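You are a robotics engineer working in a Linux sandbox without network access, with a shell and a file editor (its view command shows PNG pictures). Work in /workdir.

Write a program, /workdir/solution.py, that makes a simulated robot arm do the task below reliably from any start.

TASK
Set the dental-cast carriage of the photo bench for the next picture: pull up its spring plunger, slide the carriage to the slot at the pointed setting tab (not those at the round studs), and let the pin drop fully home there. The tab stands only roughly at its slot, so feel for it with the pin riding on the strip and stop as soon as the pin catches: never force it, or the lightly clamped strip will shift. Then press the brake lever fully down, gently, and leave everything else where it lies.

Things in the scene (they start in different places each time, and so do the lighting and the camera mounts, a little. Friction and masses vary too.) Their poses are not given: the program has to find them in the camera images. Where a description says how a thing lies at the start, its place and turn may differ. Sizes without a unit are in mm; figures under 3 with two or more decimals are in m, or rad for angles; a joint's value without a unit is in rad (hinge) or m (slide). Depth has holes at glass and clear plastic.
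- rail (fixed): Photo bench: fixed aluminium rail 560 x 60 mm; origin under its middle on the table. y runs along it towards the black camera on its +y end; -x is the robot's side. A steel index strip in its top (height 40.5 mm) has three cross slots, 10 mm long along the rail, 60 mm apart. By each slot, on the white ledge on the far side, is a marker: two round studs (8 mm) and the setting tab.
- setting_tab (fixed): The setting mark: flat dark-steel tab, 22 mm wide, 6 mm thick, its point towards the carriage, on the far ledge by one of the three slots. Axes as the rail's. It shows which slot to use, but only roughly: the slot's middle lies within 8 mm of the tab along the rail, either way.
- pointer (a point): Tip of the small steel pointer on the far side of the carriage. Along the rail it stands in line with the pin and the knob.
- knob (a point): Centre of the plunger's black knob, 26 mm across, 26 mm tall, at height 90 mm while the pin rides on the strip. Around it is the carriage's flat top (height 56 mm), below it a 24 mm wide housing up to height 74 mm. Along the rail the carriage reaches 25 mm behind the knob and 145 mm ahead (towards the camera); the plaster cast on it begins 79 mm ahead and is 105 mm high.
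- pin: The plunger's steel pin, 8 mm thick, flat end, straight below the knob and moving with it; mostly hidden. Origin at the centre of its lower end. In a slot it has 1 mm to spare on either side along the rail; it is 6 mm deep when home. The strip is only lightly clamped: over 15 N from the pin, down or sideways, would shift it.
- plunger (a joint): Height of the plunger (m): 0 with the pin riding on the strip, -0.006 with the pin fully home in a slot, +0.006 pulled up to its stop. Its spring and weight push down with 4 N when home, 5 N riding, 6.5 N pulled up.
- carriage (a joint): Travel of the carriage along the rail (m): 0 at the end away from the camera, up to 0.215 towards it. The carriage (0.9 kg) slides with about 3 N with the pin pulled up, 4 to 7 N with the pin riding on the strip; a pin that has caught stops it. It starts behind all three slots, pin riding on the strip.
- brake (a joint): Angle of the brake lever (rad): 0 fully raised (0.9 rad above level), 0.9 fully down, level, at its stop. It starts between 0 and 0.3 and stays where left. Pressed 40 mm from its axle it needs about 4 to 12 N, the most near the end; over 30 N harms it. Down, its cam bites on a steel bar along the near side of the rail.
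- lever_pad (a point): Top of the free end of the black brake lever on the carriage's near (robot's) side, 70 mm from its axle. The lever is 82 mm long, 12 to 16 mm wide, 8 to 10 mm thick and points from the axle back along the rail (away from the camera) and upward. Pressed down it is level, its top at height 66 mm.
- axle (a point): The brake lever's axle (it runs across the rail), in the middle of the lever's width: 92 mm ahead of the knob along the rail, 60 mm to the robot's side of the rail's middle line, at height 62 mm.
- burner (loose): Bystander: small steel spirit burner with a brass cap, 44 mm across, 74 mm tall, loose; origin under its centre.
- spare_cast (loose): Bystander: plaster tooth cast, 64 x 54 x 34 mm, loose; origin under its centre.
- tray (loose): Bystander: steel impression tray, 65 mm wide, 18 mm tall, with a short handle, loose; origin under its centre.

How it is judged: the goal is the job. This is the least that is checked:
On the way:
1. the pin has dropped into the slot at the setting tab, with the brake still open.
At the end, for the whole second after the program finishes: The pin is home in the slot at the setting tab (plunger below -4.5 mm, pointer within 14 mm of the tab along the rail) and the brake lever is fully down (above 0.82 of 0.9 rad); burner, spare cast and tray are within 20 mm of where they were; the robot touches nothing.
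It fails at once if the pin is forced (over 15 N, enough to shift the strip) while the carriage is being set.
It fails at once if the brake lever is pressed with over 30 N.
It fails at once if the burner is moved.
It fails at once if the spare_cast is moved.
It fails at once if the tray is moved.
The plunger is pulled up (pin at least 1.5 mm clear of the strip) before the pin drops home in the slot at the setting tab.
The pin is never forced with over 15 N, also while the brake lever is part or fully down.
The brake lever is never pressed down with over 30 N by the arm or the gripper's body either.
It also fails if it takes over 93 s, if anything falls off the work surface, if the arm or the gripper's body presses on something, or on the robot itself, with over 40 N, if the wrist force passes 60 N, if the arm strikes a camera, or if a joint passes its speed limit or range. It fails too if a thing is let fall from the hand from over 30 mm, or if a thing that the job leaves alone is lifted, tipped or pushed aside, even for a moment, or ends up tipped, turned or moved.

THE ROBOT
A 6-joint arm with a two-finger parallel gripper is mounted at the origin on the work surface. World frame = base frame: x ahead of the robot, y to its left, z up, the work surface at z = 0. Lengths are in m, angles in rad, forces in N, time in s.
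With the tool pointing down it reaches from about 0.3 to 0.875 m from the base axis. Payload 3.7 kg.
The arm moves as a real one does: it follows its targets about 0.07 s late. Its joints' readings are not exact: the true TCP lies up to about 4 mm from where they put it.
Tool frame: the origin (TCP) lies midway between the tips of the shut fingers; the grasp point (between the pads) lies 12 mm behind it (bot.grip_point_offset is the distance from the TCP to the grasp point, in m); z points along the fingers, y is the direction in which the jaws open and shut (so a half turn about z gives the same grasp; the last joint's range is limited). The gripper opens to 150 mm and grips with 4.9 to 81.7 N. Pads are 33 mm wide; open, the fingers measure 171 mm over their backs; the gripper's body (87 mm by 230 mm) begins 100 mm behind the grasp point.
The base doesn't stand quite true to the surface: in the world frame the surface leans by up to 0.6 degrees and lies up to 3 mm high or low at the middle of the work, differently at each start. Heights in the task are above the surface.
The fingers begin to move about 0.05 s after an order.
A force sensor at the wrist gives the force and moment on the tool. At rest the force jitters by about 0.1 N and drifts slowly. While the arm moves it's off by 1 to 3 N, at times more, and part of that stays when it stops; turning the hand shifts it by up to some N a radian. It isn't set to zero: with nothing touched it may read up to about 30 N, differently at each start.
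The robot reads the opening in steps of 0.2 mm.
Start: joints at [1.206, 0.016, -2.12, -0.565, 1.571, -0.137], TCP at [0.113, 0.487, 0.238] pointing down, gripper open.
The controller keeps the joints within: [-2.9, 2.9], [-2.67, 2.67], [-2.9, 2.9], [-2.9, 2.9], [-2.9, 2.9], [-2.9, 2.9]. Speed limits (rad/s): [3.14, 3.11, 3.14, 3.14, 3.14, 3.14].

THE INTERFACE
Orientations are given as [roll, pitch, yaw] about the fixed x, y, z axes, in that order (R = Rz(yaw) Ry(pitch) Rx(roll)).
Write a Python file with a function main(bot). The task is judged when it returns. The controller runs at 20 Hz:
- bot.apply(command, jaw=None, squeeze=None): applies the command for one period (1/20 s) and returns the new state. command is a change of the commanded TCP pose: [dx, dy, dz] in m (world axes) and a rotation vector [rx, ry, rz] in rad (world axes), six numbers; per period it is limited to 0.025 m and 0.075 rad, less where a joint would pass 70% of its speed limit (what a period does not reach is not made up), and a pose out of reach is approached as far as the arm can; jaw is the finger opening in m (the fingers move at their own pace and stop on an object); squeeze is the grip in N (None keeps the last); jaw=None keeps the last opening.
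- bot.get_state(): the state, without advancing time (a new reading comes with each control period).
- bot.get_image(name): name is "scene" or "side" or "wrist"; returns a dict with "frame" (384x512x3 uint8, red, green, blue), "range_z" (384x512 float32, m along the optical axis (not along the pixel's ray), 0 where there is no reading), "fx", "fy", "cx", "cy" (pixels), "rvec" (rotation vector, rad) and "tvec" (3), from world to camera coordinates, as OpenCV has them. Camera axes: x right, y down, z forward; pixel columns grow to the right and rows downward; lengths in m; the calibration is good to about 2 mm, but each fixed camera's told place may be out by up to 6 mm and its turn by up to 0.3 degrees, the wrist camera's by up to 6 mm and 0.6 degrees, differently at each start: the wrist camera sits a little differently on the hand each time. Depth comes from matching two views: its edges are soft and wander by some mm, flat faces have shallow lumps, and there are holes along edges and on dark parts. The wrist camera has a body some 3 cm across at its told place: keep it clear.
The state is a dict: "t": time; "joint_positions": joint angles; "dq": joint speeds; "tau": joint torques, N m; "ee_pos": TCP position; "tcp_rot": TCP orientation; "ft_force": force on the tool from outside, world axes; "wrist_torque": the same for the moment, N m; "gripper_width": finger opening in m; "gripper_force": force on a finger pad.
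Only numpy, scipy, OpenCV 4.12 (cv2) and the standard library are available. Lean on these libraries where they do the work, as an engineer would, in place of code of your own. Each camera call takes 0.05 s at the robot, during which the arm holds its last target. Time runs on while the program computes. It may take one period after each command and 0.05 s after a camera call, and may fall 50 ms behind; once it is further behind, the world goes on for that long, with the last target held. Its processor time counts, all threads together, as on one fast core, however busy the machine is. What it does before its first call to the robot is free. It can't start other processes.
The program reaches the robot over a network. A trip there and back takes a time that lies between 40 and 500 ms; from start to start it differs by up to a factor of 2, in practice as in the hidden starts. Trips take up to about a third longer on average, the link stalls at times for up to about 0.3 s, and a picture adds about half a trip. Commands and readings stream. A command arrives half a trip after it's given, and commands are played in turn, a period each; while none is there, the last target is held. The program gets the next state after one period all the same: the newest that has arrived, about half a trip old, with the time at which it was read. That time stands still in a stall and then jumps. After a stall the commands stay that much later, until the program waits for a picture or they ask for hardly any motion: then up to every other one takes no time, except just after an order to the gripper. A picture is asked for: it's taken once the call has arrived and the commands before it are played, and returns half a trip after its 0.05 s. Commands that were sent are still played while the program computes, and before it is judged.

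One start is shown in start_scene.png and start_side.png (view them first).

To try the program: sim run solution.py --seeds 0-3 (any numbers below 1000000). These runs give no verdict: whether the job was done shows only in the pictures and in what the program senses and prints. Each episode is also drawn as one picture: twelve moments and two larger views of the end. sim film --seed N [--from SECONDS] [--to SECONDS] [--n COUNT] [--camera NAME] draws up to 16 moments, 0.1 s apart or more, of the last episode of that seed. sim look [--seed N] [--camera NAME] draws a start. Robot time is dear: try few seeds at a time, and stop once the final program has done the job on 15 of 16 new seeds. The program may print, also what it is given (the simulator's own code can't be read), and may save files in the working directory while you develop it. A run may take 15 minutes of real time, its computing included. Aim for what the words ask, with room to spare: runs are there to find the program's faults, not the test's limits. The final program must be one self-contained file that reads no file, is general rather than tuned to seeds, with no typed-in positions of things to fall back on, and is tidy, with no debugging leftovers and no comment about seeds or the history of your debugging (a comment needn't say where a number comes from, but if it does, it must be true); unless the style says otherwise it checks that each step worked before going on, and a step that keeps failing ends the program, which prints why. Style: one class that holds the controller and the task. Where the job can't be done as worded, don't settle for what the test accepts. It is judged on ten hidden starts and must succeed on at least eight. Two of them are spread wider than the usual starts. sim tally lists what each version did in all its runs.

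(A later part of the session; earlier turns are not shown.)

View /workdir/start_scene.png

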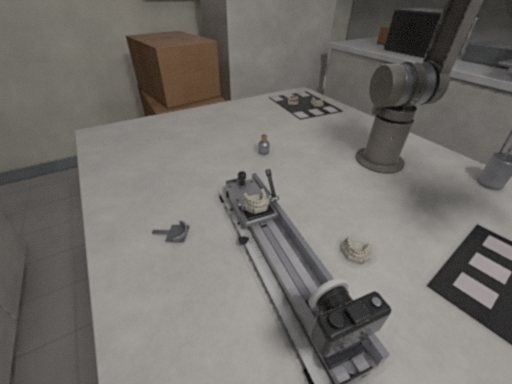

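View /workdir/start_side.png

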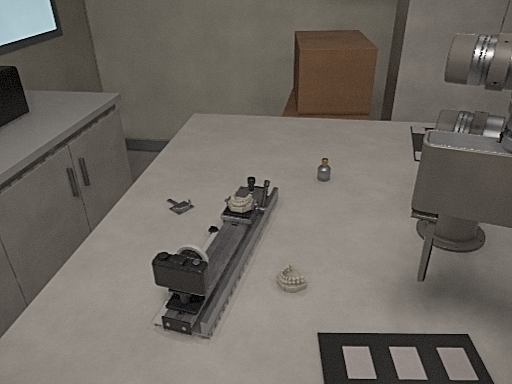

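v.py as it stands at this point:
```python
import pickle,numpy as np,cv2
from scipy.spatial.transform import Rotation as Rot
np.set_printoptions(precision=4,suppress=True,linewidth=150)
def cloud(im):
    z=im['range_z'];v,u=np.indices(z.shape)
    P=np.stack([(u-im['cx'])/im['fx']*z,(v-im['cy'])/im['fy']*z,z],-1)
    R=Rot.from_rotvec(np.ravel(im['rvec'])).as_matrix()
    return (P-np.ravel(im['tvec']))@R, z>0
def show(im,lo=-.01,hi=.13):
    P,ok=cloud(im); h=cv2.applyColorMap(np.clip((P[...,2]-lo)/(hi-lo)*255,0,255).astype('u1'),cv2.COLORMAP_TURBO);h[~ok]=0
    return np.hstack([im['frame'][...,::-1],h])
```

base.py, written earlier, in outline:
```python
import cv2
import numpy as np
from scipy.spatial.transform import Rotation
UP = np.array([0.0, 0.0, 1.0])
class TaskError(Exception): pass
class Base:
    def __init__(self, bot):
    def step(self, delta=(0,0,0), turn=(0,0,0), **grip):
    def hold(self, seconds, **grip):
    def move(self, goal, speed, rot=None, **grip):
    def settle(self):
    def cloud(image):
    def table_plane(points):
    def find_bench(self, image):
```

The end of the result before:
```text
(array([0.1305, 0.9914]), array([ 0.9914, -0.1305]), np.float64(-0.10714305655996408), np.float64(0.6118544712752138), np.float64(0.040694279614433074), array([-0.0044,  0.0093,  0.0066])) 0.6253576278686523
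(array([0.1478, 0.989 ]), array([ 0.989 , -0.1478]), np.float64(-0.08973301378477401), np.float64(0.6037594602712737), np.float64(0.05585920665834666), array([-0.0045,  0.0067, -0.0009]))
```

```bash
cd /workdir; cat >> base.py <<'E'

    def finger_shift(self,image,state):
        R=Rotation.from_euler('xyz',state['tcp_rot']).as_matrix()
        q=((self.cloud(image)-state['ee_pos'])@R).reshape(-1,3)
        q=q[(q[:,2]>-0.05)&(q[:,2]<-0.015)]
        half=state['gripper_width']/2
        xs,ys=[],[]
        for s in (-1,1):
            f=q[np.abs(q[:,1]-s*half)<0.02]
            x=np.percentile(f[:,0],90)
            inner=f[(f[:,0]<x-0.005)&(f[:,0]>x-0.025)]
            ys.append(np.median(inner[:,1])); xs.append(x)
        return np.array([0.0165-np.mean(xs),-np.mean(ys),0]),ys

    def survey(self,image,guess,along):
        points=self.cloud(image)
        plane=self.table_plane(points)
        h=points[...,2]-points[...,:2]@plane[:2]-plane[2]
        near=np.linalg.norm(points[...,:2]-guess,axis=2)<0.045
        mask=(near&(h>0.085)&(h<0.115)).astype(np.uint8)
        n,lab,stats,_=cv2.connectedComponentsWithStats(cv2.morphologyEx(mask,cv2.MORPH_CLOSE,np.ones((5,5))))
        p=points[(lab==1+np.argmax(stats[1:,4]))&(mask>0)]
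        top=np.median(p[:,2])
        p=p[np.abs(p[:,2]-top)<0.004]
        c,r=cv2.minEnclosingCircle((p[:,:2]*1000).astype('f4'))
        c=np.array(c)/1000
        origin=np.r_[c,c@plane[:2]+plane[2]]
        up=np.r_[-plane[:2],1];up/=np.linalg.norm(up)
        def axes(yaw):
            y=np.array([-np.sin(yaw),np.cos(yaw),0]);y-=up*(y@up);y/=np.linalg.norm(y)
            return np.array([np.cross(y,up),y,up])
        yaw=np.arctan2(-along[0],along[1])
        for span in (4,.5):
            c=yaw+np.radians(np.linspace(-span,span,17))
            sc=[np.sum(np.diff(self.rectify(image,origin,axes(a),np.arange(-.075,.075,.0005),np.arange(0,.28,.002),.04).mean(1))**2) for a in c]
            yaw=c[np.argmax(sc)]
        A=axes(yaw)
        ys=np.arange(0.0,.25,.0005)
        g=self.rectify(image,origin,A,np.arange(.054,.0665,.0005),ys,.022).mean(0)
        k=np.r_[np.ones(8)/16,np.zeros(4),-np.ones(40)/40,np.zeros(4),np.ones(8)/16]
        sc=np.convolve(np.log(g+5),k,'valid'); i=np.argmax(sc)
        return dict(origin=origin,axes=A,yaw=yaw,top=top-origin[2],r=r,tab=ys[i]+.0005*31.5,score=sc[i],plane=plane)
E
python3 -c "
from v import *;from base import *
o=pickle.load(open('data/ex1_0.pk','rb'))
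b=Base.__new__(Base)
print(b.finger_shift(o['wrist'],o['s0']))
al,ac,back,mid,cast,plane=b.find_bench(o['scene'])
r=[]
for n in ['w0','w1']:
  s=b.survey(o[n],ac*mid+al*(cast-.11),al);print(s)
  r.append(b.rectify(o[n],s['origin'],s['axes'],np.arange(.1,-.1,-.00025),np.arange(.3,-.1,-.00025),.022))
cv2.imwrite('pics/t.png',np.vstack(r)*1.3)
"
```

View /workdir/pics/t.png

```text
(array([ 0.0045, -0.0015,  0.    ]), [np.float64(-0.07364777910064224), np.float64(0.0766584345405472)])
{'origin': array([ 0.595 , -0.1411,  0.0007]), 'axes': array([[ 0.9905, -0.137 , -0.0077],
       [ 0.1371,  0.9905,  0.0129],
       [ 0.0059, -0.0139,  0.9999]]), 'yaw': np.float64(-0.13744467859455345), 'top': np.float64(0.10185366403872397), 'r': 12.342187881469727, 'tab': np.float64(0.05275), 'score': np.float64(0.5913978308439254), 'plane': array([-0.0059,  0.0139,  0.0062])}
{'origin': array([ 0.5956, -0.1424,  0.0007]), 'axes': array([[ 0.9905, -0.137 , -0.0077],
       [ 0.1371,  0.9905,  0.0131],
       [ 0.0058, -0.0141,  0.9999]]), 'yaw': np.float64(-0.13744467859455345), 'top': np.float64(0.10219939667523947), 'r': 12.107091903686523, 'tab': np.float64(0.05325), 'score': np.float64(0.5674359649419781), 'plane': array([-0.0058,  0.0141,  0.0062])}
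[ WARN:0@11.002] global loadsave.cpp:1063 imwrite_ Unsupported depth image for selected encoder is fallbacked to CV_8U.
```

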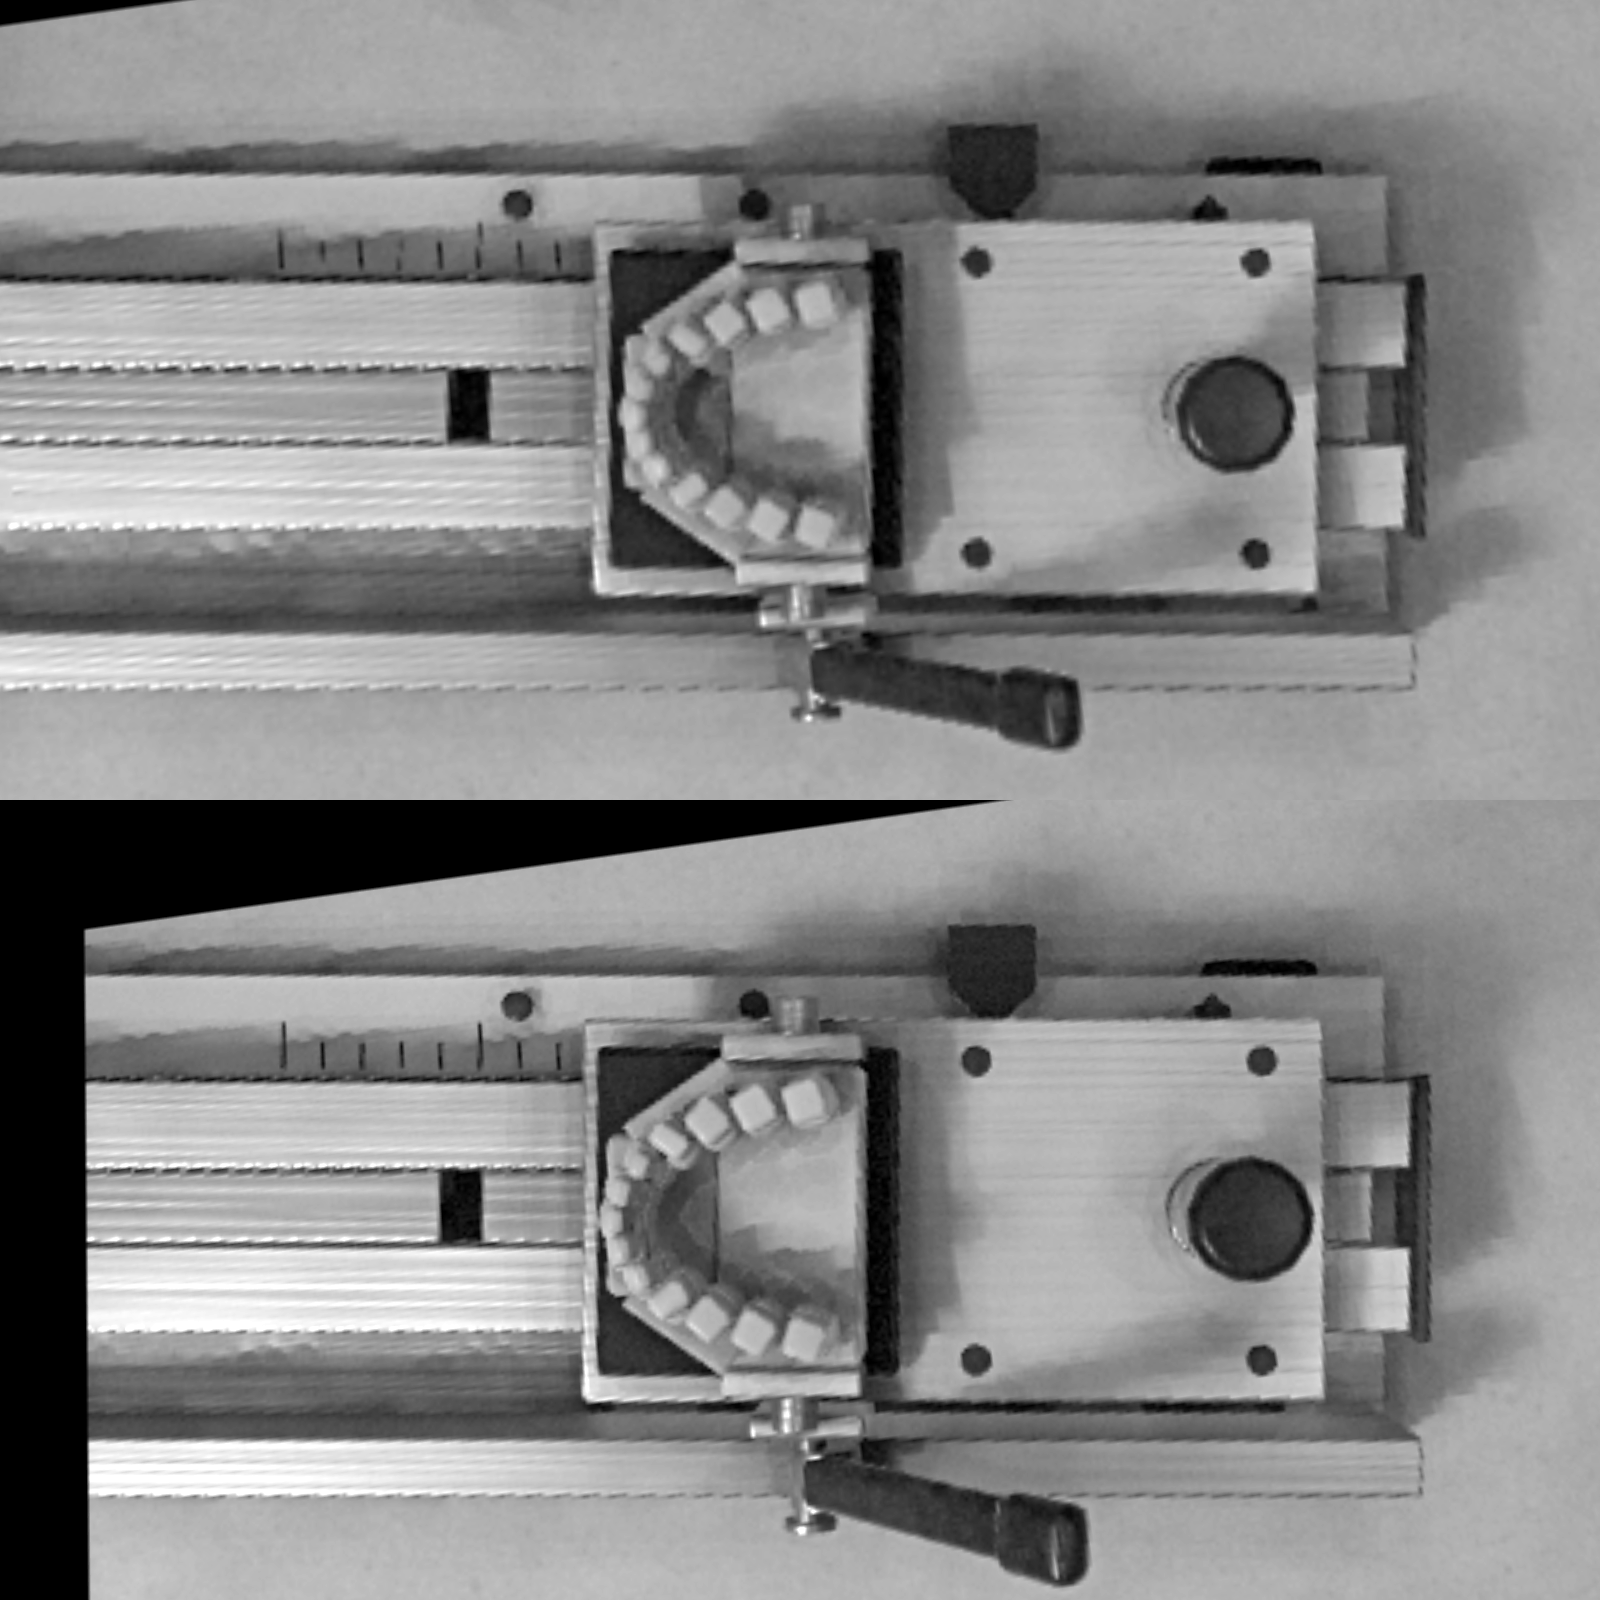

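```bash
cd /workdir; cat > ex3.py <<'E'
import pickle,os
def main(bot):
    b=Base(bot)
    try: run(b,bot)
    finally: pickle.dump((b.ims,b.log,b.info),open('data/ex3_%d.pk'%len(os.listdir('data')),'wb'))
def run(b,bot):
    b.info={}
    def snap(k): 
        b.ims[k]=(bot.get_image('wrist'),bot.get_state());return b.ims[k][0]
    b.ims['scene']=bot.get_image('scene');snap('w')
    shift,_=b.finger_shift(*b.ims['w'])
    al,ac,back,mid,cast,plane=b.find_bench(b.ims['scene'])
    yaw=np.arctan2(ac[1],ac[0]); R=Rotation.from_euler('xyz',[np.pi,0,yaw])
    b.move(np.r_[ac*(mid-.035)+al*(cast+.05),.25],.4,R);b.settle()
    s0=b.survey(snap('a'),ac*mid+al*(cast-.11),al);print(s0)
    b.move(np.r_[ac*(mid-.035)+al*(cast-.11),.19],.3,R);b.settle()
    s=b.survey(snap('b'),ac*mid+al*(cast-.11),al);print(s,shift)
    R=Rotation.from_euler('xyz',[np.pi,0,s['yaw']]);A=s['axes'].copy()
    A[1]=np.r_[A[1,:2],np.r_[plane[:2]]@A[1,:2]];A[2]=UP
    O=s['origin']+R.apply(shift); b.info=dict(O=O,A=A)
    b.move(O+UP*.125,.2,R,jaw=.05);b.settle();snap('c')
    b.tag='down';b.move(O+UP*.083,.06);b.settle();b.hold(.5);snap('d')
    def F(): return A@(b.state['ft_force']-f0)
    f0=b.state['ft_force'].copy();b.info['f0']=f0
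    b.tag='close';b.hold(1.5,jaw=.0,squeeze=20)
    z0=b.pos[2]
    b.tag='pull'
    for i in range(40):
        b.step(UP*.00012)
    b.hold(.7);snap('e')
    b.tag='carry';b.move(b.pos+A[1]*(s['tab']-.013),.04);b.settle();b.hold(.5);snap('f')
    b.tag='lower'
    for i in range(120):
        b.step(-UP*.00006)
        if F()[2]>-1:break
    b.hold(1)
    b.tag='feel'
    for i in range(500):
        b.step(A[1]*.00005)
        if F()[1]<-9:break
    b.hold(1);snap('g')
    b.tag='back';b.move(b.pos-A[1]*.001,.003);b.hold(.7)
    b.tag='home'
    for i in range(70):
        b.step(-UP*.0001)
        if F()[2]>2:break
    b.hold(.7)
    b.tag='open';b.hold(1,jaw=.05);snap('h')
    K=b.pos.copy();K[2]=O[2]+(K-O)[:2]@plane[:2]
    b.tag='up';b.move(K+UP*.15,.15);
    ax=K+np.array([-.06,.092,.062])@A;b.info['ax']=ax
    def P(a): return ax+np.array([0,-.068*np.cos(a)+.004*np.sin(a)+.008,.068*np.sin(a)+.004*np.cos(a)])@A
    b.move(np.r_[P(.9)[:2],b.pos[2]],.15,jaw=0);b.settle();snap('i')
    b.move(P(.9)+UP*.01,.05);b.hold(.7);f0=b.state['ft_force'].copy();b.info['f1']=f0
    b.tag='lever';b.move(P(.9),.02)
    for a in np.r_[np.arange(.9,.15,-.01),np.arange(.15,-.15,-.0012)]:
        b.step(P(a)-b.pos)
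        if F()[2]>12:break
    b.hold(1);b.tag='off'
    b.move(b.pos+UP*.08,.08);b.settle();snap('j')
E
cat base.py ex3.py > r.py; sim run r.py --seeds 0; cat > lg.py <<'E'
from v import *
import sys
ims,log,info=pickle.load(open(sys.argv[1],'rb'))
A,O=info['A'],info['O']
cnt={}
for tag,p,s in log:
    cnt[tag]=cnt.get(tag,0)+1
    if tag in('','up') or cnt[tag]%{'feel':5,'lever':5,'down':6,'off':6}.get(tag,3):continue
    print('%-6s %.2f'%(tag,s['t']),np.round(np.linalg.solve(A.T,p-O)*1e3,2),np.round(np.linalg.solve(A.T,s['ee_pos']-O)*1e3,2),np.round(A@(s['ft_force']-info['f0']),1),round(s['gripper_width']*1e3,1),round(s['gripper_force'],1))
E
python3 lg.py data/ex3_1.pk
```

```text
seed 0: ran (60.76 s, 0.48 s of it while the program computed)
  peaks (forces smoothed over 0.04 s; joint_speed as a share of its limit): {'wrist_N': 46.71, 'joint_speed': 0.29}
  printed:
    {'origin': array([ 5.96178650e-01, -1.41767380e-01, -2.57124909e-05]), 'axes': array([[ 0.99084676, -0.13484833, -0.00621581],
           [ 0.13491995,  0.99077018,  0.01307862],
           [ 0.0043948 , -0.01379754,  0.99989515]]), 'yaw': np.float64(-0.13526301702956053), 'top': np.float64(0.10170793882128994), 'r': 12.371664047241211, 'tab': np.float64(0.05275), 'score': np.float64(0.4246264517307279), 'plane': array([-0.00439527,  0.01379899,  0.0045509 ])}
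    {'origin': array([ 0.59509961, -0.14198801,  0.00122628]), 'axes': array([[ 0.99099121, -0.13376712, -0.00654   ],
           [ 0.13384728,  0.99090409,  0.01392828],
           [ 0.00461737, -0.01467816,  0.99988161]]), 'yaw': np.float64(-0.1341721862470641), 'top': np.float64(0.1021432084485554), 'r': 12.020715713500977, 'tab': np.float64(0.23175), 'score': np.float64(1.5369759559631349), 'plane': array([-0.00461791,  0.0146799 ,  0.00605876])} [ 0.00469933 -0.00140915  0.        ]
seed 0 drawn, picture: /workdir/pics/film_2_0.png
1 run
down   9.07 [  0.     0.   117.33] [  0.04   0.15 125.1 ] [-0.1 -0.2  0.1] 50.0 0.0
down   9.37 [  0.     0.   101.14] [  0.38   0.1  116.79] [-0.   0.  -0.1] 50.0 0.0
down   9.67 [ 0.    0.   86.66] [ -0.4    0.25 100.55] [-0.2 -0.4 -0.1] 50.0 0.0
down   9.97 [ 0.  0. 83.] [-0.19  0.2  86.83] [-0.7 -0.1 -0.3] 50.0 0.0
down   10.28 [ 0.  0. 83.] [-0.07  0.18 82.9 ] [ 0.  -0.1  0.1] 50.0 0.0
down   10.57 [ 0.  0. 83.] [-0.07  0.17 82.91] [-0.1 -0.1 -0.1] 50.0 0.0
close  11.27 [ 0.  0. 83.] [-0.03  0.13 83.  ] [-0.1 -0.   0. ] 50.0 0.0
close  11.42 [ 0.  0. 83.] [-0.01  0.15 83.16] [-0.1 -0.2 -0.1] 45.2 0.0
close  11.57 [ 0.  0. 83.] [-0.   -0.31 83.25] [ 0.9  0.1 -0.6] 25.0 20.0
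close  11.72 [ 0.  0. 83.] [-0.01 -0.27 83.22] [ 0.6 -1.  -0.3] 25.0 20.0
close  11.86 [ 0.  0. 83.] [-0.02 -0.25 83.23] [ 0.7 -0.9 -0.2] 25.0 20.0
close  12.01 [ 0.  0. 83.] [-0.04 -0.25 83.19] [ 0.7 -1.1 -0.4] 25.0 20.0
close  12.16 [ 0.  0. 83.] [-0.03 -0.26 83.19] [ 0.7 -1.  -0.3] 25.0 20.0
close  12.31 [ 0.  0. 83.] [-0.04 -0.26 83.18] [ 0.6 -1.  -0.3] 25.0 20.0
close  12.47 [ 0.  0. 83.] [-0.01 -0.27 83.23] [ 0.7 -1.  -0.3] 25.0 20.0
close  12.60 [ 0.  0. 83.] [-0.04 -0.23 83.2 ] [ 0.8 -1.  -0.3] 25.0 20.0
pull   12.77 [ 0.    0.   83.36] [-0.02 -0.27 83.22] [ 0.7 -1.1 -0.3] 25.0 20.0
pull   12.92 [ 0.    0.   83.72] [-0.   -0.29 83.25] [ 0.9 -1.1 -1.2] 25.0 20.0
pull   13.07 [ 0.    0.   84.08] [-0.08 -0.24 83.28] [ 3.  -1.3 -5.4] 25.0 20.0
pull   13.21 [ 0.    0.   84.44] [-0.12 -0.23 83.68] [ 4.6 -2.  -5.4] 25.0 20.0
pull   13.37 [ 0.   0.  84.8] [-0.15 -0.12 84.14] [ 4.1 -2.1 -5.6] 25.0 20.0
pull   13.52 [ 0.    0.   85.16] [-0.13 -0.13 84.58] [ 3.7 -1.9 -5.6] 25.0 20.0
pull   13.65 [ 0.    0.   85.52] [-0.12 -0.08 84.91] [ 3.6 -2.1 -5.8] 25.0 20.0
pull   13.82 [ 0.    0.   85.88] [-0.11 -0.05 85.28] [ 3.6 -2.2 -5.9] 25.0 20.0
pull   13.97 [ 0.    0.   86.24] [-0.11 -0.06 85.65] [ 3.2 -2.1 -5.8] 25.0 20.0
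pull   14.11 [ 0.   0.  86.6] [-0.12 -0.07 86.  ] [ 3.2 -2.  -5.9] 25.0 20.0
pull   14.27 [ 0.    0.   86.96] [-0.09 -0.06 86.42] [ 3.  -2.2 -6. ] 25.0 20.0
pull   14.42 [ 0.    0.   87.32] [-0.08 -0.07 86.74] [ 3.1 -2.  -6.1] 25.0 20.0
pull   14.55 [ 0.    0.   87.68] [-0.08  0.02 87.08] [ 2.9 -2.1 -6.2] 25.0 20.0
pull   14.71 [ 0.   0.  87.8] [-0.08  0.13 87.45] [ 2.8 -2.1 -6.4] 25.0 20.0
pull   14.87 [ 0.   0.  87.8] [-0.09  0.18 87.82] [ 2.6 -2.2 -6.5] 25.0 20.0
pull   14.99 [ 0.   0.  87.8] [-0.06  0.17 87.95] [ 2.6 -2.1 -6.5] 25.0 20.0
pull   15.15 [ 0.   0.  87.8] [-0.07  0.18 87.94] [ 2.4 -2.2 -6.5] 25.0 20.0
pull   15.28 [ 0.   0.  87.8] [-0.07  0.14 87.95] [ 2.6 -2.1 -6.5] 25.0 20.0
carry  15.84 [-0.    0.21 87.8 ] [-0.07  0.18 87.93] [ 2.  -2.  -6.5] 25.0 20.0
carry  15.98 [-0.    0.85 87.8 ] [-0.06  0.17 87.94] [ 2.  -2.  -6.5] 25.0 20.0
carry  16.12 [-0.    1.88 87.8 ] [-0.06  0.36 87.9 ] [ 1.8 -2.2 -6.5] 25.0 20.0
carry  16.29 [-0.   3.3 87.8] [ 0.04  1.13 87.94] [ 0.6 -2.3 -6.3] 25.0 20.0
carry  16.40 [-0.    5.09 87.8 ] [ 0.1   1.88 87.92] [-0.8 -2.4 -6.3] 25.0 20.0
carry  16.59 [-0.    7.24 87.8 ] [ 0.12  3.64 88.01] [-0.3 -2.1 -6.5] 25.0 20.0
carry  16.74 [-0.    9.73 87.8 ] [ 0.07  5.2  88.03] [ 0.8 -2.2 -6.4] 25.0 20.0
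carry  16.88 [-0.   12.54 87.8 ] [ 0.07  7.22 88.02] [ 1.6 -2.4 -6.2] 25.0 20.0
carry  17.03 [-0.   15.66 87.8 ] [ 0.07  9.7  88.02] [ 1.5 -2.4 -5.9] 25.0 20.0
carry  17.18 [-0.   19.06 87.8 ] [ 0.11 12.48 88.05] [ 1.8 -2.2 -6.4] 25.0 20.0
carry  17.34 [-0.   22.75 87.8 ] [ 0.14 15.75 88.09] [ 2.4 -2.5 -6.6] 25.0 20.0
carry  17.48 [-0.  26.7 87.8] [ 0.2  18.74 88.15] [ 2.9 -2.3 -6.7] 25.0 20.0
carry  17.62 [-0.   30.89 87.8 ] [ 0.25 22.22 88.19] [ 3.3 -2.1 -6.7] 25.0 20.0
carry  17.77 [-0.   35.31 87.8 ] [ 0.27 26.32 88.22] [ 3.7 -2.2 -6.6] 25.0 20.0
carry  17.93 [-0.   39.94 87.8 ] [ 0.31 30.71 88.24] [ 4.6 -2.2 -6.1] 25.0 20.0
carry  18.07 [-0.   44.77 87.8 ] [ 0.35 34.63 88.26] [ 4.8 -2.  -6.3] 25.0 20.0
carry  18.23 [-0.   49.78 87.8 ] [ 0.46 39.71 88.35] [ 4.8 -2.9 -6.7] 25.0 20.0
carry  18.38 [-0.   54.95 87.8 ] [ 0.44 44.29 88.36] [ 5.5 -2.3 -6. ] 25.0 20.0
carry  18.53 [-0.   60.28 87.8 ] [ 0.53 49.53 88.42] [ 5.5 -2.5 -6.1] 25.0 20.0
carry  18.68 [-0.   65.74 87.8 ] [ 0.64 54.36 88.53] [ 6.  -2.3 -6.5] 25.0 20.0
carry  18.84 [-0.   71.32 87.8 ] [ 0.64 60.29 88.51] [ 6.2 -2.1 -6.7] 25.0 20.0
carry  18.97 [-0.  77.  87.8] [ 0.69 64.82 88.6 ] [ 7.1 -2.4 -6.7] 25.0 20.0
carry  19.12 [-0.   82.77 87.8 ] [ 0.77 70.66 88.66] [ 8.7 -2.8 -6.3] 25.0 20.0
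carry  19.27 [-0.   88.61 87.8 ] [ 0.82 76.04 88.74] [ 9.  -2.5 -6.7] 25.0 20.0
carry  19.43 [-0.  94.5 87.8] [ 0.94 82.35 88.94] [ 9.  -2.3 -6.6] 25.0 20.0
carry  19.58 [ -0.   100.44  87.8 ] [ 0.92 88.23 89.01] [ 11.7  -2.3 -11.2] 25.0 20.0
carry  19.73 [ -0.   106.39  87.8 ] [ 0.87 94.08 89.13] [ 15.7  -2.6 -17.5] 25.0 20.0
carry  19.89 [ -0.   112.36  87.8 ] [  0.93 100.29  89.12] [ 16.4  -2.8 -18.2] 25.0 20.0
carry  20.01 [ -0.   118.31  87.8 ] [  0.97 104.88  89.08] [ 17.4  -2.5 -19. ] 25.0 20.0
carry  20.18 [ -0.   124.25  87.8 ] [  1.06 111.82  89.11] [ 18.4  -2.8 -19.5] 25.0 20.0
carry  20.32 [ -0.   130.14  87.8 ] [  1.11 117.41  89.09] [ 19.4  -2.6 -20.5] 25.0 20.0
carry  20.48 [ -0.   135.98  87.8 ] [  1.18 123.63  89.08] [ 20.   -2.7 -21. ] 25.0 20.0
carry  20.63 [ -0.   141.75  87.8 ] [  1.25 129.5   89.09] [ 21.1  -2.9 -22.1] 25.0 20.0
carry  20.79 [ -0.   147.43  87.8 ] [  1.29 135.57  89.04] [ 21.7  -2.9 -22.4] 25.0 20.0
carry  20.94 [ -0.   153.01  87.8 ] [  1.35 141.26  89.06] [ 22.3  -3.  -23.3] 25.0 20.0
carry  21.07 [ -0.   158.47  87.8 ] [  1.38 146.27  89.02] [ 23.6  -2.8 -23.7] 25.0 20.0
carry  21.23 [ -0.  163.8  87.8] [  1.45 152.07  89.01] [ 24.5  -2.7 -24.2] 25.0 20.0
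carry  21.38 [ -0.   168.97  87.8 ] [  1.54 157.41  89.03] [ 24.6  -2.5 -24.9] 25.0 20.0
carry  21.54 [ -0.   173.98  87.8 ] [  1.57 162.99  89.01] [ 25.1  -2.6 -25.3] 25.0 20.0
carry  21.68 [ -0.   178.81  87.8 ] [  1.6  167.79  88.99] [ 26.   -2.3 -26. ] 25.0 20.0
carry  21.83 [ -0.   183.44  87.8 ] [  1.68 172.73  88.99] [ 27.   -2.4 -26.2] 25.0 20.0
carry  21.99 [ -0.   187.86  87.8 ] [  1.76 177.79  89.01] [ 27.1  -2.7 -26.6] 25.0 20.0
carry  22.13 [ -0.   192.05  87.8 ] [  1.74 182.07  88.93] [ 27.8  -2.7 -27.3] 25.0 20.0
carry  22.15 [ -0.  196.   87.8] [  1.82 182.55  88.98] [ 27.8  -2.6 -27.5] 25.0 20.0
carry  22.43 [ -0.   199.69  87.8 ] [  1.85 189.77  88.95] [ 28.6  -1.8 -27.8] 25.0 20.0
carry  22.59 [ -0.   203.09  87.8 ] [  1.91 191.32  88.95] [ 28.4  -2.9 -27.7] 25.0 20.0
carry  22.73 [ -0.   206.21  87.8 ] [  1.96 194.45  88.91] [ 27.6  -7.4 -26.5] 25.0 20.0
carry  22.87 [ -0.   209.02  87.8 ] [  2.08 194.73  88.89] [ 24.5 -15.9 -23.2] 25.0 20.0
carry  23.04 [ -0.   211.51  87.8 ] [  2.17 195.13  88.78] [ 20.3 -26.6 -19.1] 25.0 20.0
carry  23.18 [ -0.   213.66  87.8 ] [  2.33 195.32  88.78] [ 17.5 -33.4 -16.8] 25.2 20.0
carry  23.32 [ -0.   215.45  87.8 ] [  2.41 195.5   88.71] [ 15.5 -39.7 -14.7] 25.2 20.0
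carry  23.47 [ -0.   216.87  87.8 ] [  2.49 196.89  88.63] [ 15.1 -41.1 -14.5] 28.0 20.0
carry  23.63 [ -0.  217.9  87.8] [  2.51 199.19  88.58] [ 15.8 -41.  -15.1] 32.6 20.0
carry  23.78 [ -0.   218.54  87.8 ] [  2.52 200.9   88.55] [ 16.2 -40.8 -15.1] 36.0 20.0
carry  23.93 [ -0.   218.75  87.8 ] [  2.54 202.22  88.48] [ 16.4 -40.9 -15.8] 38.6 20.0
carry  24.06 [ -0.   218.75  87.8 ] [  2.55 203.08  88.45] [ 16.4 -40.9 -16.1] 40.4 20.0
carry  24.06 [ -0.   218.75  87.8 ] [  2.55 203.08  88.45] [ 16.4 -40.9 -16.1] 40.4 20.0
carry  24.37 [ -0.   218.75  87.8 ] [  2.59 203.99  88.45] [ 16.7 -41.  -15.9] 42.2 20.0
carry  24.53 [ -0.   218.75  87.8 ] [  2.55 203.98  88.4 ] [ 16.7 -41.1 -15.9] 42.2 20.0
carry  24.68 [ -0.   218.75  87.8 ] [  2.55 203.97  88.42] [ 16.9 -41.  -15.9] 42.2 20.0
carry  24.84 [ -0.   218.75  87.8 ] [  2.57 203.97  88.41] [ 16.8 -41.  -15.8] 42.2 20.0
carry  24.98 [ -0.   218.75  87.8 ] [  2.61 203.94  88.48] [ 16.7 -41.  -15.9] 42.2 20.0
carry  25.13 [ -0.   218.75  87.8 ] [  2.59 203.98  88.43] [ 16.7 -41.  -15.9] 42.2 20.0
carry  25.28 [ -0.   218.75  87.8 ] [  2.53 203.95  88.37] [ 16.7 -41.1 -15.8] 42.2 20.0
carry  25.43 [ -0.   218.75  87.8 ] [  2.57 203.96  88.43] [ 16.7 -41.  -16. ] 42.2 20.0
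carry  25.57 [ -0.   218.75  87.8 ] [  2.54 203.98  88.4 ] [ 16.7 -41.  -15.9] 42.2 20.0
carry  25.74 [ -0.   218.75  87.8 ] [  2.55 204.    88.42] [ 16.8 -41.  -15.9] 42.2 20.0
carry  25.89 [ -0.   218.75  87.8 ] [  2.58 203.99  88.45] [ 16.7 -41.  -15.9] 42.2 20.0
carry  26.03 [ -0.   218.75  87.8 ] [  2.53 203.98  88.38] [ 16.7 -41.1 -15.8] 42.2 20.0
carry  26.18 [ -0.   218.75  87.8 ] [  2.57 203.96  88.41] [ 16.7 -41.  -15.9] 42.2 20.0
carry  26.33 [ -0.   218.75  87.8 ] [  2.56 203.97  88.42] [ 16.7 -41.  -15.9] 42.2 20.0
lower  26.92 [ -0.   218.75  87.62] [  2.56 203.98  88.41] [ 16.7 -41.1 -15.9] 42.2 20.0
lower  26.92 [ -0.   218.75  87.44] [  2.56 203.98  88.41] [ 16.7 -41.1 -15.9] 42.2 20.0
lower  27.23 [ -0.   218.75  87.26] [  2.57 203.94  88.42] [ 16.6 -41.  -16. ] 42.2 20.0
lower  27.40 [ -0.   218.75  87.08] [  2.66 203.99  88.4 ] [ 15.3 -40.9 -12. ] 42.2 20.0
lower  27.57 [ -0.   218.75  86.9 ] [  2.61 203.98  88.31] [ 14.7 -40.9 -10.6] 42.2 20.0
lower  27.69 [ -0.   218.75  86.72] [  2.7  203.98  88.33] [ 13.5 -40.8  -9.6] 42.4 20.0
lower  27.87 [ -0.   218.75  86.54] [  2.76 204.07  88.27] [ 11.8 -40.8  -8. ] 42.6 20.0
lower  27.98 [ -0.   218.75  86.36] [  2.8  204.16  88.27] [ 10.7 -40.7  -7. ] 42.8 20.0
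lower  28.17 [ -0.   218.75  86.18] [  2.83 204.2   88.12] [ 10.  -40.5  -6.7] 42.8 20.0
lower  28.29 [ -0.   218.75  86.  ] [  2.87 204.25  88.01] [  9.5 -40.5  -6.7] 42.8 20.0
lower  28.42 [ -0.   218.75  85.82] [  2.84 204.27  87.82] [  9.1 -40.5  -6.5] 43.0 20.0
lower  28.42 [ -0.   218.75  85.64] [  2.84 204.27  87.82] [  9.1 -40.5  -6.5] 43.0 20.0
lower  28.75 [ -0.   218.75  85.46] [  2.86 204.34  87.51] [  8.7 -40.5  -6.7] 43.0 20.0
lower  28.90 [ -0.   218.75  85.28] [  2.85 204.3   87.41] [  8.6 -40.6  -6.5] 43.0 20.0
lower  29.06 [ -0.   218.75  85.1 ] [  2.9  204.33  87.08] [  8.7 -40.4  -6.4] 43.0 20.0
lower  29.21 [ -0.   218.75  84.92] [  2.88 204.34  86.92] [  8.6 -40.6  -6.5] 43.0 20.0
lower  29.36 [ -0.   218.75  84.74] [  2.91 204.32  86.75] [  8.6 -40.6  -6.4] 43.0 20.0
lower  29.48 [ -0.   218.75  84.56] [  2.91 204.29  86.6 ] [  8.6 -40.5  -6.4] 43.0 20.0
lower  29.67 [ -0.   218.75  84.38] [  2.86 204.34  86.34] [  8.5 -40.5  -6.5] 43.0 20.0
lower  29.79 [ -0.   218.75  84.2 ] [  2.86 204.33  86.19] [  8.4 -40.4  -6.4] 43.0 20.0
lower  29.93 [ -0.   218.75  84.02] [  2.89 204.29  86.07] [  8.4 -40.4  -6.3] 43.0 20.0
lower  30.11 [ -0.   218.75  83.84] [  2.89 204.32  85.88] [  8.3 -40.6  -6.2] 43.0 20.0
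lower  30.15 [ -0.   218.75  83.66] [  2.92 204.33  85.83] [  8.3 -40.5  -6.2] 43.0 20.0
lower  30.41 [ -0.   218.75  83.48] [  2.9  204.31  85.56] [  8.4 -40.5  -6.2] 43.0 20.0
lower  30.56 [ -0.   218.75  83.3 ] [  2.88 204.31  85.44] [  8.2 -40.6  -6.1] 43.0 20.0
lower  30.71 [ -0.   218.75  83.12] [  2.87 204.32  85.09] [  8.2 -40.4  -6.1] 43.0 20.0
lower  30.85 [ -0.   218.75  82.94] [  2.88 204.34  84.97] [  8.3 -40.3  -5.9] 43.0 20.0
lower  31.02 [ -0.   218.75  82.76] [  2.91 204.33  84.81] [  8.2 -40.4  -5.9] 43.0 20.0
lower  31.17 [ -0.   218.75  82.58] [  2.92 204.32  84.64] [  8.2 -40.5  -5.8] 43.0 20.0
lower  31.31 [ -0.   218.75  82.4 ] [  2.92 204.31  84.49] [  8.3 -40.4  -5.9] 43.0 20.0
lower  31.44 [ -0.   218.75  82.22] [  2.94 204.3   84.32] [  8.2 -40.5  -5.7] 43.0 20.0
lower  31.60 [ -0.   218.75  82.04] [  2.89 204.3   84.1 ] [  8.1 -40.5  -5.8] 43.0 20.0
lower  31.76 [ -0.   218.75  81.86] [  2.91 204.3   83.91] [  8.  -40.3  -5.7] 43.0 20.0
lower  31.82 [ -0.   218.75  81.68] [  2.9  204.33  83.86] [  8.1 -40.4  -5.6] 43.0 20.0
lower  32.07 [ -0.   218.75  81.5 ] [  2.9  204.34  83.57] [  8.1 -40.4  -5.7] 43.0 20.0
lower  32.21 [ -0.   218.75  81.32] [  2.91 204.32  83.48] [  7.9 -40.4  -5.6] 43.0 20.0
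lower  32.37 [ -0.   218.75  81.14] [  2.89 204.33  83.21] [  7.8 -40.4  -5.5] 43.0 20.0
lower  32.52 [ -0.   218.75  80.96] [  2.91 204.32  83.04] [  7.8 -40.3  -5.6] 43.0 20.0
lower  32.66 [ -0.   218.75  80.78] [  2.91 204.28  82.85] [  7.9 -40.5  -5.6] 43.0 20.0
lower  32.80 [ -0.   218.75  80.6 ] [  2.91 204.33  82.71] [  7.8 -40.5  -5.5] 43.0 20.0
lower  32.96 [ -0.   218.75  80.6 ] [  2.92 204.34  82.53] [  7.7 -40.5  -5.5] 43.0 20.0
lower  33.12 [ -0.   218.75  80.6 ] [  2.86 204.32  82.27] [  7.7 -40.3  -5.2] 43.0 20.0
lower  33.27 [ -0.   218.75  80.6 ] [  2.92 204.32  82.32] [  7.7 -40.5  -5.3] 43.0 20.0
lower  33.39 [ -0.   218.75  80.6 ] [  2.9  204.36  82.32] [  7.7 -40.3  -5.3] 43.0 20.0
lower  33.55 [ -0.   218.75  80.6 ] [  2.91 204.33  82.33] [  7.7 -40.4  -5.3] 43.0 20.0
lower  33.71 [ -0.   218.75  80.6 ] [  2.9  204.3   82.32] [  7.7 -40.4  -5.3] 43.0 20.0
feel   34.07 [ -0.  218.8  80.6] [  2.88 204.31  82.28] [  7.6 -40.5  -5.4] 43.0 20.0
feel   34.30 [ -0.  218.8  80.6] [  2.93 204.31  82.32] [  7.7 -40.5  -5.3] 43.0 20.0
feel   34.57 [ -0.  218.8  80.6] [  2.88 204.32  82.3 ] [  7.7 -40.5  -5.2] 43.0 20.0
feel   34.79 [ -0.  218.8  80.6] [  2.91 204.33  82.31] [  7.7 -40.3  -5.3] 43.0 20.0
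back   35.35 [ -0.   218.58  80.6 ] [  2.91 204.33  82.33] [  7.7 -40.4  -5.2] 43.0 20.0
back   35.49 [ -0.   218.15  80.6 ] [  2.9  204.33  82.32] [  7.8 -40.5  -5.3] 43.0 20.0
back   35.65 [ -0.   217.83  80.6 ] [  2.87 204.33  82.26] [  8.  -40.5  -5.3] 43.0 20.0
back   35.80 [ -0.  217.8  80.6] [  2.86 204.3   82.29] [  8.4 -40.5  -5.3] 43.0 20.0
back   35.95 [ -0.  217.8  80.6] [  2.85 204.3   82.27] [  8.5 -40.4  -5.1] 43.0 20.0
back   36.10 [ -0.  217.8  80.6] [  2.85 204.31  82.28] [  8.5 -40.5  -5.1] 43.0 20.0
back   36.24 [ -0.  217.8  80.6] [  2.84 204.3   82.28] [  8.5 -40.5  -5.1] 43.0 20.0
back   36.40 [ -0.  217.8  80.6] [  2.86 204.34  82.29] [  8.6 -40.5  -5.2] 43.0 20.0
home   36.54 [ -0.  217.8  80.3] [  2.88 204.31  82.31] [  8.4 -40.4  -5.3] 43.0 20.0
home   36.69 [ -0.  217.8  80. ] [  2.89 204.32  82.32] [  8.5 -40.3  -5.3] 43.0 20.0
home   36.83 [ -0.  217.8  79.7] [  2.92 204.32  82.29] [  7.2 -40.4  -3.6] 43.0 20.0
home   36.97 [ -0.  217.8  79.4] [  3.   204.31  82.23] [  5.3 -40.2  -1.2] 43.0 20.0
home   37.14 [ -0.  217.8  79.1] [  3.1  204.38  82.21] [  3.  -40.1   1.8] 43.2 20.0
home   37.29 [ -0.  217.8  79. ] [  3.17 204.41  82.13] [  0.9 -40.1   4.4] 43.2 20.0
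home   37.45 [ -0.  217.8  79. ] [  3.27 204.41  82.11] [ -1.1 -39.9   6.9] 43.4 20.0
home   37.58 [ -0.  217.8  79. ] [  3.23 204.43  82.08] [ -1.2 -40.    7.2] 43.4 20.0
home   37.74 [ -0.  217.8  79. ] [  3.26 204.4   82.1 ] [ -1.3 -40.    7.2] 43.4 20.0
home   37.88 [ -0.  217.8  79. ] [  3.26 204.41  82.09] [ -1.3 -40.    7.1] 43.4 20.0
open   38.04 [ -0.  217.8  79. ] [  3.27 204.38  82.12] [ -1.2 -39.9   7.2] 43.4 20.0
open   38.18 [ -0.  217.8  79. ] [  3.24 204.63  82.11] [  0.  -35.4   5.6] 44.2 17.4
open   38.33 [ -0.  217.8  79. ] [  3.09 207.48  82.16] [  4.7 -28.9   2.7] 50.0 14.5
open   38.48 [ -0.  217.8  79. ] [  3.1  207.61  82.15] [  4.9 -29.    2.7] 50.4 14.5
open   38.65 [ -0.  217.8  79. ] [  3.07 207.6   82.14] [  4.9 -29.    2.5] 50.4 14.5
open   38.79 [ -0.  217.8  79. ] [  3.07 207.62  82.13] [  4.9 -29.1   2.7] 50.4 14.5
lever  43.55 [-60.   278.66 125.43] [-60.14 278.76 127.66] [-0.2  0.  -0. ] 0.4 0.0
lever  43.79 [-60.   278.66 120.92] [-59.13 279.04 128.09] [-0.1  0.   0.5] 0.4 0.0
lever  44.05 [-60.   278.66 117.86] [-59.91 278.83 122.14] [-0.1 -0.5  0. ] 0.4 0.0
lever  44.29 [-60.   277.01 116.55] [-59.84 278.85 119.34] [-0.1  0.2 -0.1] 0.4 0.0
lever  44.55 [-60.   274.33 114.45] [-59.88 277.97 117.37] [-0.1 -0.   0. ] 0.4 0.0
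lever  44.81 [-60.   271.77 112.21] [-59.99 275.   115.06] [-0.1  0.1 -0.2] 0.4 0.0
lever  45.06 [-60.   269.31 109.85] [-59.97 272.39 112.84] [-0.2 -0.3  0.2] 0.4 0.0
lever  45.30 [-60.   266.98 107.36] [-60.   270.02 110.55] [-0.4  0.2 -0.2] 0.4 0.0
lever  45.56 [-60.   264.78 104.77] [-59.98 267.6  108.06] [-0.3 -0.3 -0. ] 0.4 0.0
lever  45.80 [-60.   262.71 102.06] [-60.01 265.46 105.58] [-0.1 -0.2  0.2] 0.4 0.0
lever  46.06 [-60.   260.78  99.26] [-59.97 263.48 103.1 ] [-0.1 -0.1  0. ] 0.4 0.0
lever  46.30 [-60.   258.98  96.36] [-59.72 261.81 100.84] [-1.9  0.3  3.7] 0.4 1.5
lever  46.56 [-60.   257.34  93.38] [-59.57 259.66  97.89] [-0.7 -0.2  4.4] 0.4 1.5
lever  46.78 [-60.   255.85  90.32] [-59.6  258.03  95.11] [ 0.  -0.4  4.3] 0.4 1.5
lever  47.05 [-60.   254.51  87.19] [-59.81 256.33  91.65] [ 0.3 -1.1  4.3] 0.4 1.6
lever  47.31 [-60.   253.33  83.99] [-59.93 254.87  88.32] [ 0.3 -1.1  4.6] 0.4 1.6
lever  47.55 [-60.   252.31  80.74] [-60.   253.67  85.23] [-0.  -1.7  4.4] 0.4 1.7
lever  47.81 [-60.   251.46  77.45] [-59.94 252.5   81.97] [-0.7 -3.   6. ] 0.4 2.2
lever  48.06 [-60.   251.11  75.88] [-59.88 251.33  78.71] [-1.1 -3.7  6.7] 0.4 2.6
lever  48.29 [-60.   251.03  75.48] [-59.92 250.55  75.96] [-0.1 -3.1  5.2] 0.4 2.0
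lever  48.55 [-60.   250.95  75.08] [-59.92 250.75  75.67] [-0.1 -3.1  4.6] 0.4 1.9
lever  48.81 [-60.   250.87  74.67] [-59.89 250.91  75.33] [ 0.3 -2.9  4.5] 0.4 1.9
lever  49.06 [-60.   250.8   74.27] [-59.9  250.92  74.94] [ 0.7 -3.1  4.8] 0.4 2.0
lever  49.29 [-60.   250.72  73.87] [-59.95 250.97  74.58] [ 0.  -2.9  4.7] 0.4 1.9
lever  49.55 [-60.   250.65  73.47] [-59.93 250.91  74.18] [ 0.4 -2.9  4.7] 0.4 1.9
lever  49.81 [-60.   250.59  73.06] [-60.   250.94  73.71] [ 1.1 -3.3  4.4] 0.4 2.0
lever  50.06 [-60.   250.52  72.66] [-60.   250.88  73.29] [ 0.4 -2.9  4.7] 0.4 1.9
lever  50.30 [-60.   250.46  72.26] [-60.02 250.74  72.89] [ 0.4 -2.9  4.4] 0.4 1.8
lever  50.55 [-60.   250.4   71.85] [-60.04 250.66  72.46] [ 1.  -2.8  4.3] 0.4 1.9
lever  50.73 [-60.   250.34  71.45] [-60.02 250.57  72.21] [ 0.8 -3.   4.5] 0.4 1.9
lever  51.06 [-60.   250.29  71.04] [-60.03 250.53  71.73] [ 0.5 -3.6  4.1] 0.4 1.9
lever  51.29 [-60.   250.23  70.64] [-60.01 250.42  71.27] [ 0.7 -3.3  4.3] 0.4 2.0
lever  51.55 [-60.   250.18  70.23] [-59.99 250.4   70.84] [ 0.9 -3.1  4. ] 0.4 1.9
lever  51.81 [-60.   250.13  69.83] [-59.99 250.35  70.4 ] [ 0.8 -3.5  4.3] 0.4 1.9
lever  52.04 [-60.   250.09  69.42] [-60.   250.29  70.06] [-0.2 -3.7  4.3] 0.4 1.8
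lever  52.30 [-60.   250.04  69.01] [-60.02 250.24  69.62] [ 0.  -3.5  3.7] 0.4 1.8
lever  52.56 [-60.   250.    68.61] [-60.01 250.17  69.22] [ 0.9 -3.6  3.8] 0.4 1.9
lever  52.81 [-60.   249.97  68.2 ] [-59.98 250.12  68.83] [ 0.9 -3.5  3.8] 0.4 1.9
lever  53.04 [-60.   249.93  67.79] [-60.01 250.09  68.43] [-0.3 -3.7  4.1] 0.4 1.7
lever  53.31 [-60.   249.9   67.39] [-59.94 250.03  68.05] [ 0.2 -3.3  4.1] 0.4 1.8
lever  53.55 [-60.   249.86  66.98] [-59.96 250.    67.63] [ 0.7 -3.5  4. ] 0.4 1.8
lever  53.81 [-60.   249.84  66.57] [-59.98 249.98  67.22] [ 0.  -3.7  3.4] 0.4 1.8
lever  54.05 [-60.   249.81  66.16] [-60.   249.98  66.82] [-0.  -3.7  3.6] 0.4 1.7
lever  54.31 [-60.   249.79  65.76] [-60.02 249.97  66.37] [-0.  -3.5  4.2] 0.4 1.7
lever  54.53 [-60.   249.76  65.35] [-59.93 249.89  66.11] [-0.5 -4.1  5.2] 0.4 2.5
lever  54.81 [-60.   249.75  64.94] [-59.9  249.78  65.74] [-0.9 -4.5  5.7] 0.4 2.7
lever  55.06 [-60.   249.73  64.53] [-59.89 249.58  65.29] [-1.3 -4.9  5.7] 0.4 2.8
lever  55.29 [-60.   249.72  64.12] [-59.96 249.63  64.78] [-0.3 -4.   4.2] 0.4 2.2
lever  55.53 [-60.   249.7   63.71] [-59.93 249.62  64.49] [-1.4 -5.1  6.1] 0.4 3.1
lever  55.81 [-60.   249.69  63.3 ] [-59.87 249.59  64.21] [-3.5 -5.7  9. ] 0.4 4.6
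lever  56.06 [-60.   249.69  62.9 ] [-59.82 249.8   64.06] [-5.7 -4.3 10.9] 0.4 6.2
lever  56.31 [-60.   249.69  62.81] [-59.66 249.83  64.05] [-8.7 -6.2 16.4] 0.4 8.4
lever  56.56 [-60.   249.69  62.81] [-59.69 249.83  63.98] [-9.6 -6.5 17.7] 0.4 8.9
lever  56.80 [-60.   249.69  62.81] [-59.71 249.84  63.98] [-9.7 -6.5 17.6] 0.4 8.9
lever  57.04 [-60.   249.69  62.81] [-59.71 249.79  63.96] [-9.7 -6.5 17.5] 0.4 8.9
off    57.40 [-60.   249.69  71.13] [-59.69 249.81  63.98] [-9.6 -6.5 17.5] 0.4 8.9
off    57.71 [-60.   249.69  90.97] [-61.7  249.95  69.61] [-0.7 -0.3 -0.8] 0.4 0.0
off    58.00 [-60.   249.69 114.65] [-60.07 249.9   91.64] [0.1 0.5 0.2] 0.4 0.0
off    58.30 [-60.   249.69 134.49] [-59.89 249.82 115.58] [-0.4  0.   0.1] 0.4 0.0
off    58.60 [-60.   249.69 142.81] [-59.86 249.78 135.21] [-0.5  0.3  0.1] 0.4 0.0
off    58.91 [-60.   249.69 142.81] [-59.85 249.76 143.19] [-0.   0.3 -0.1] 0.4 0.0
```

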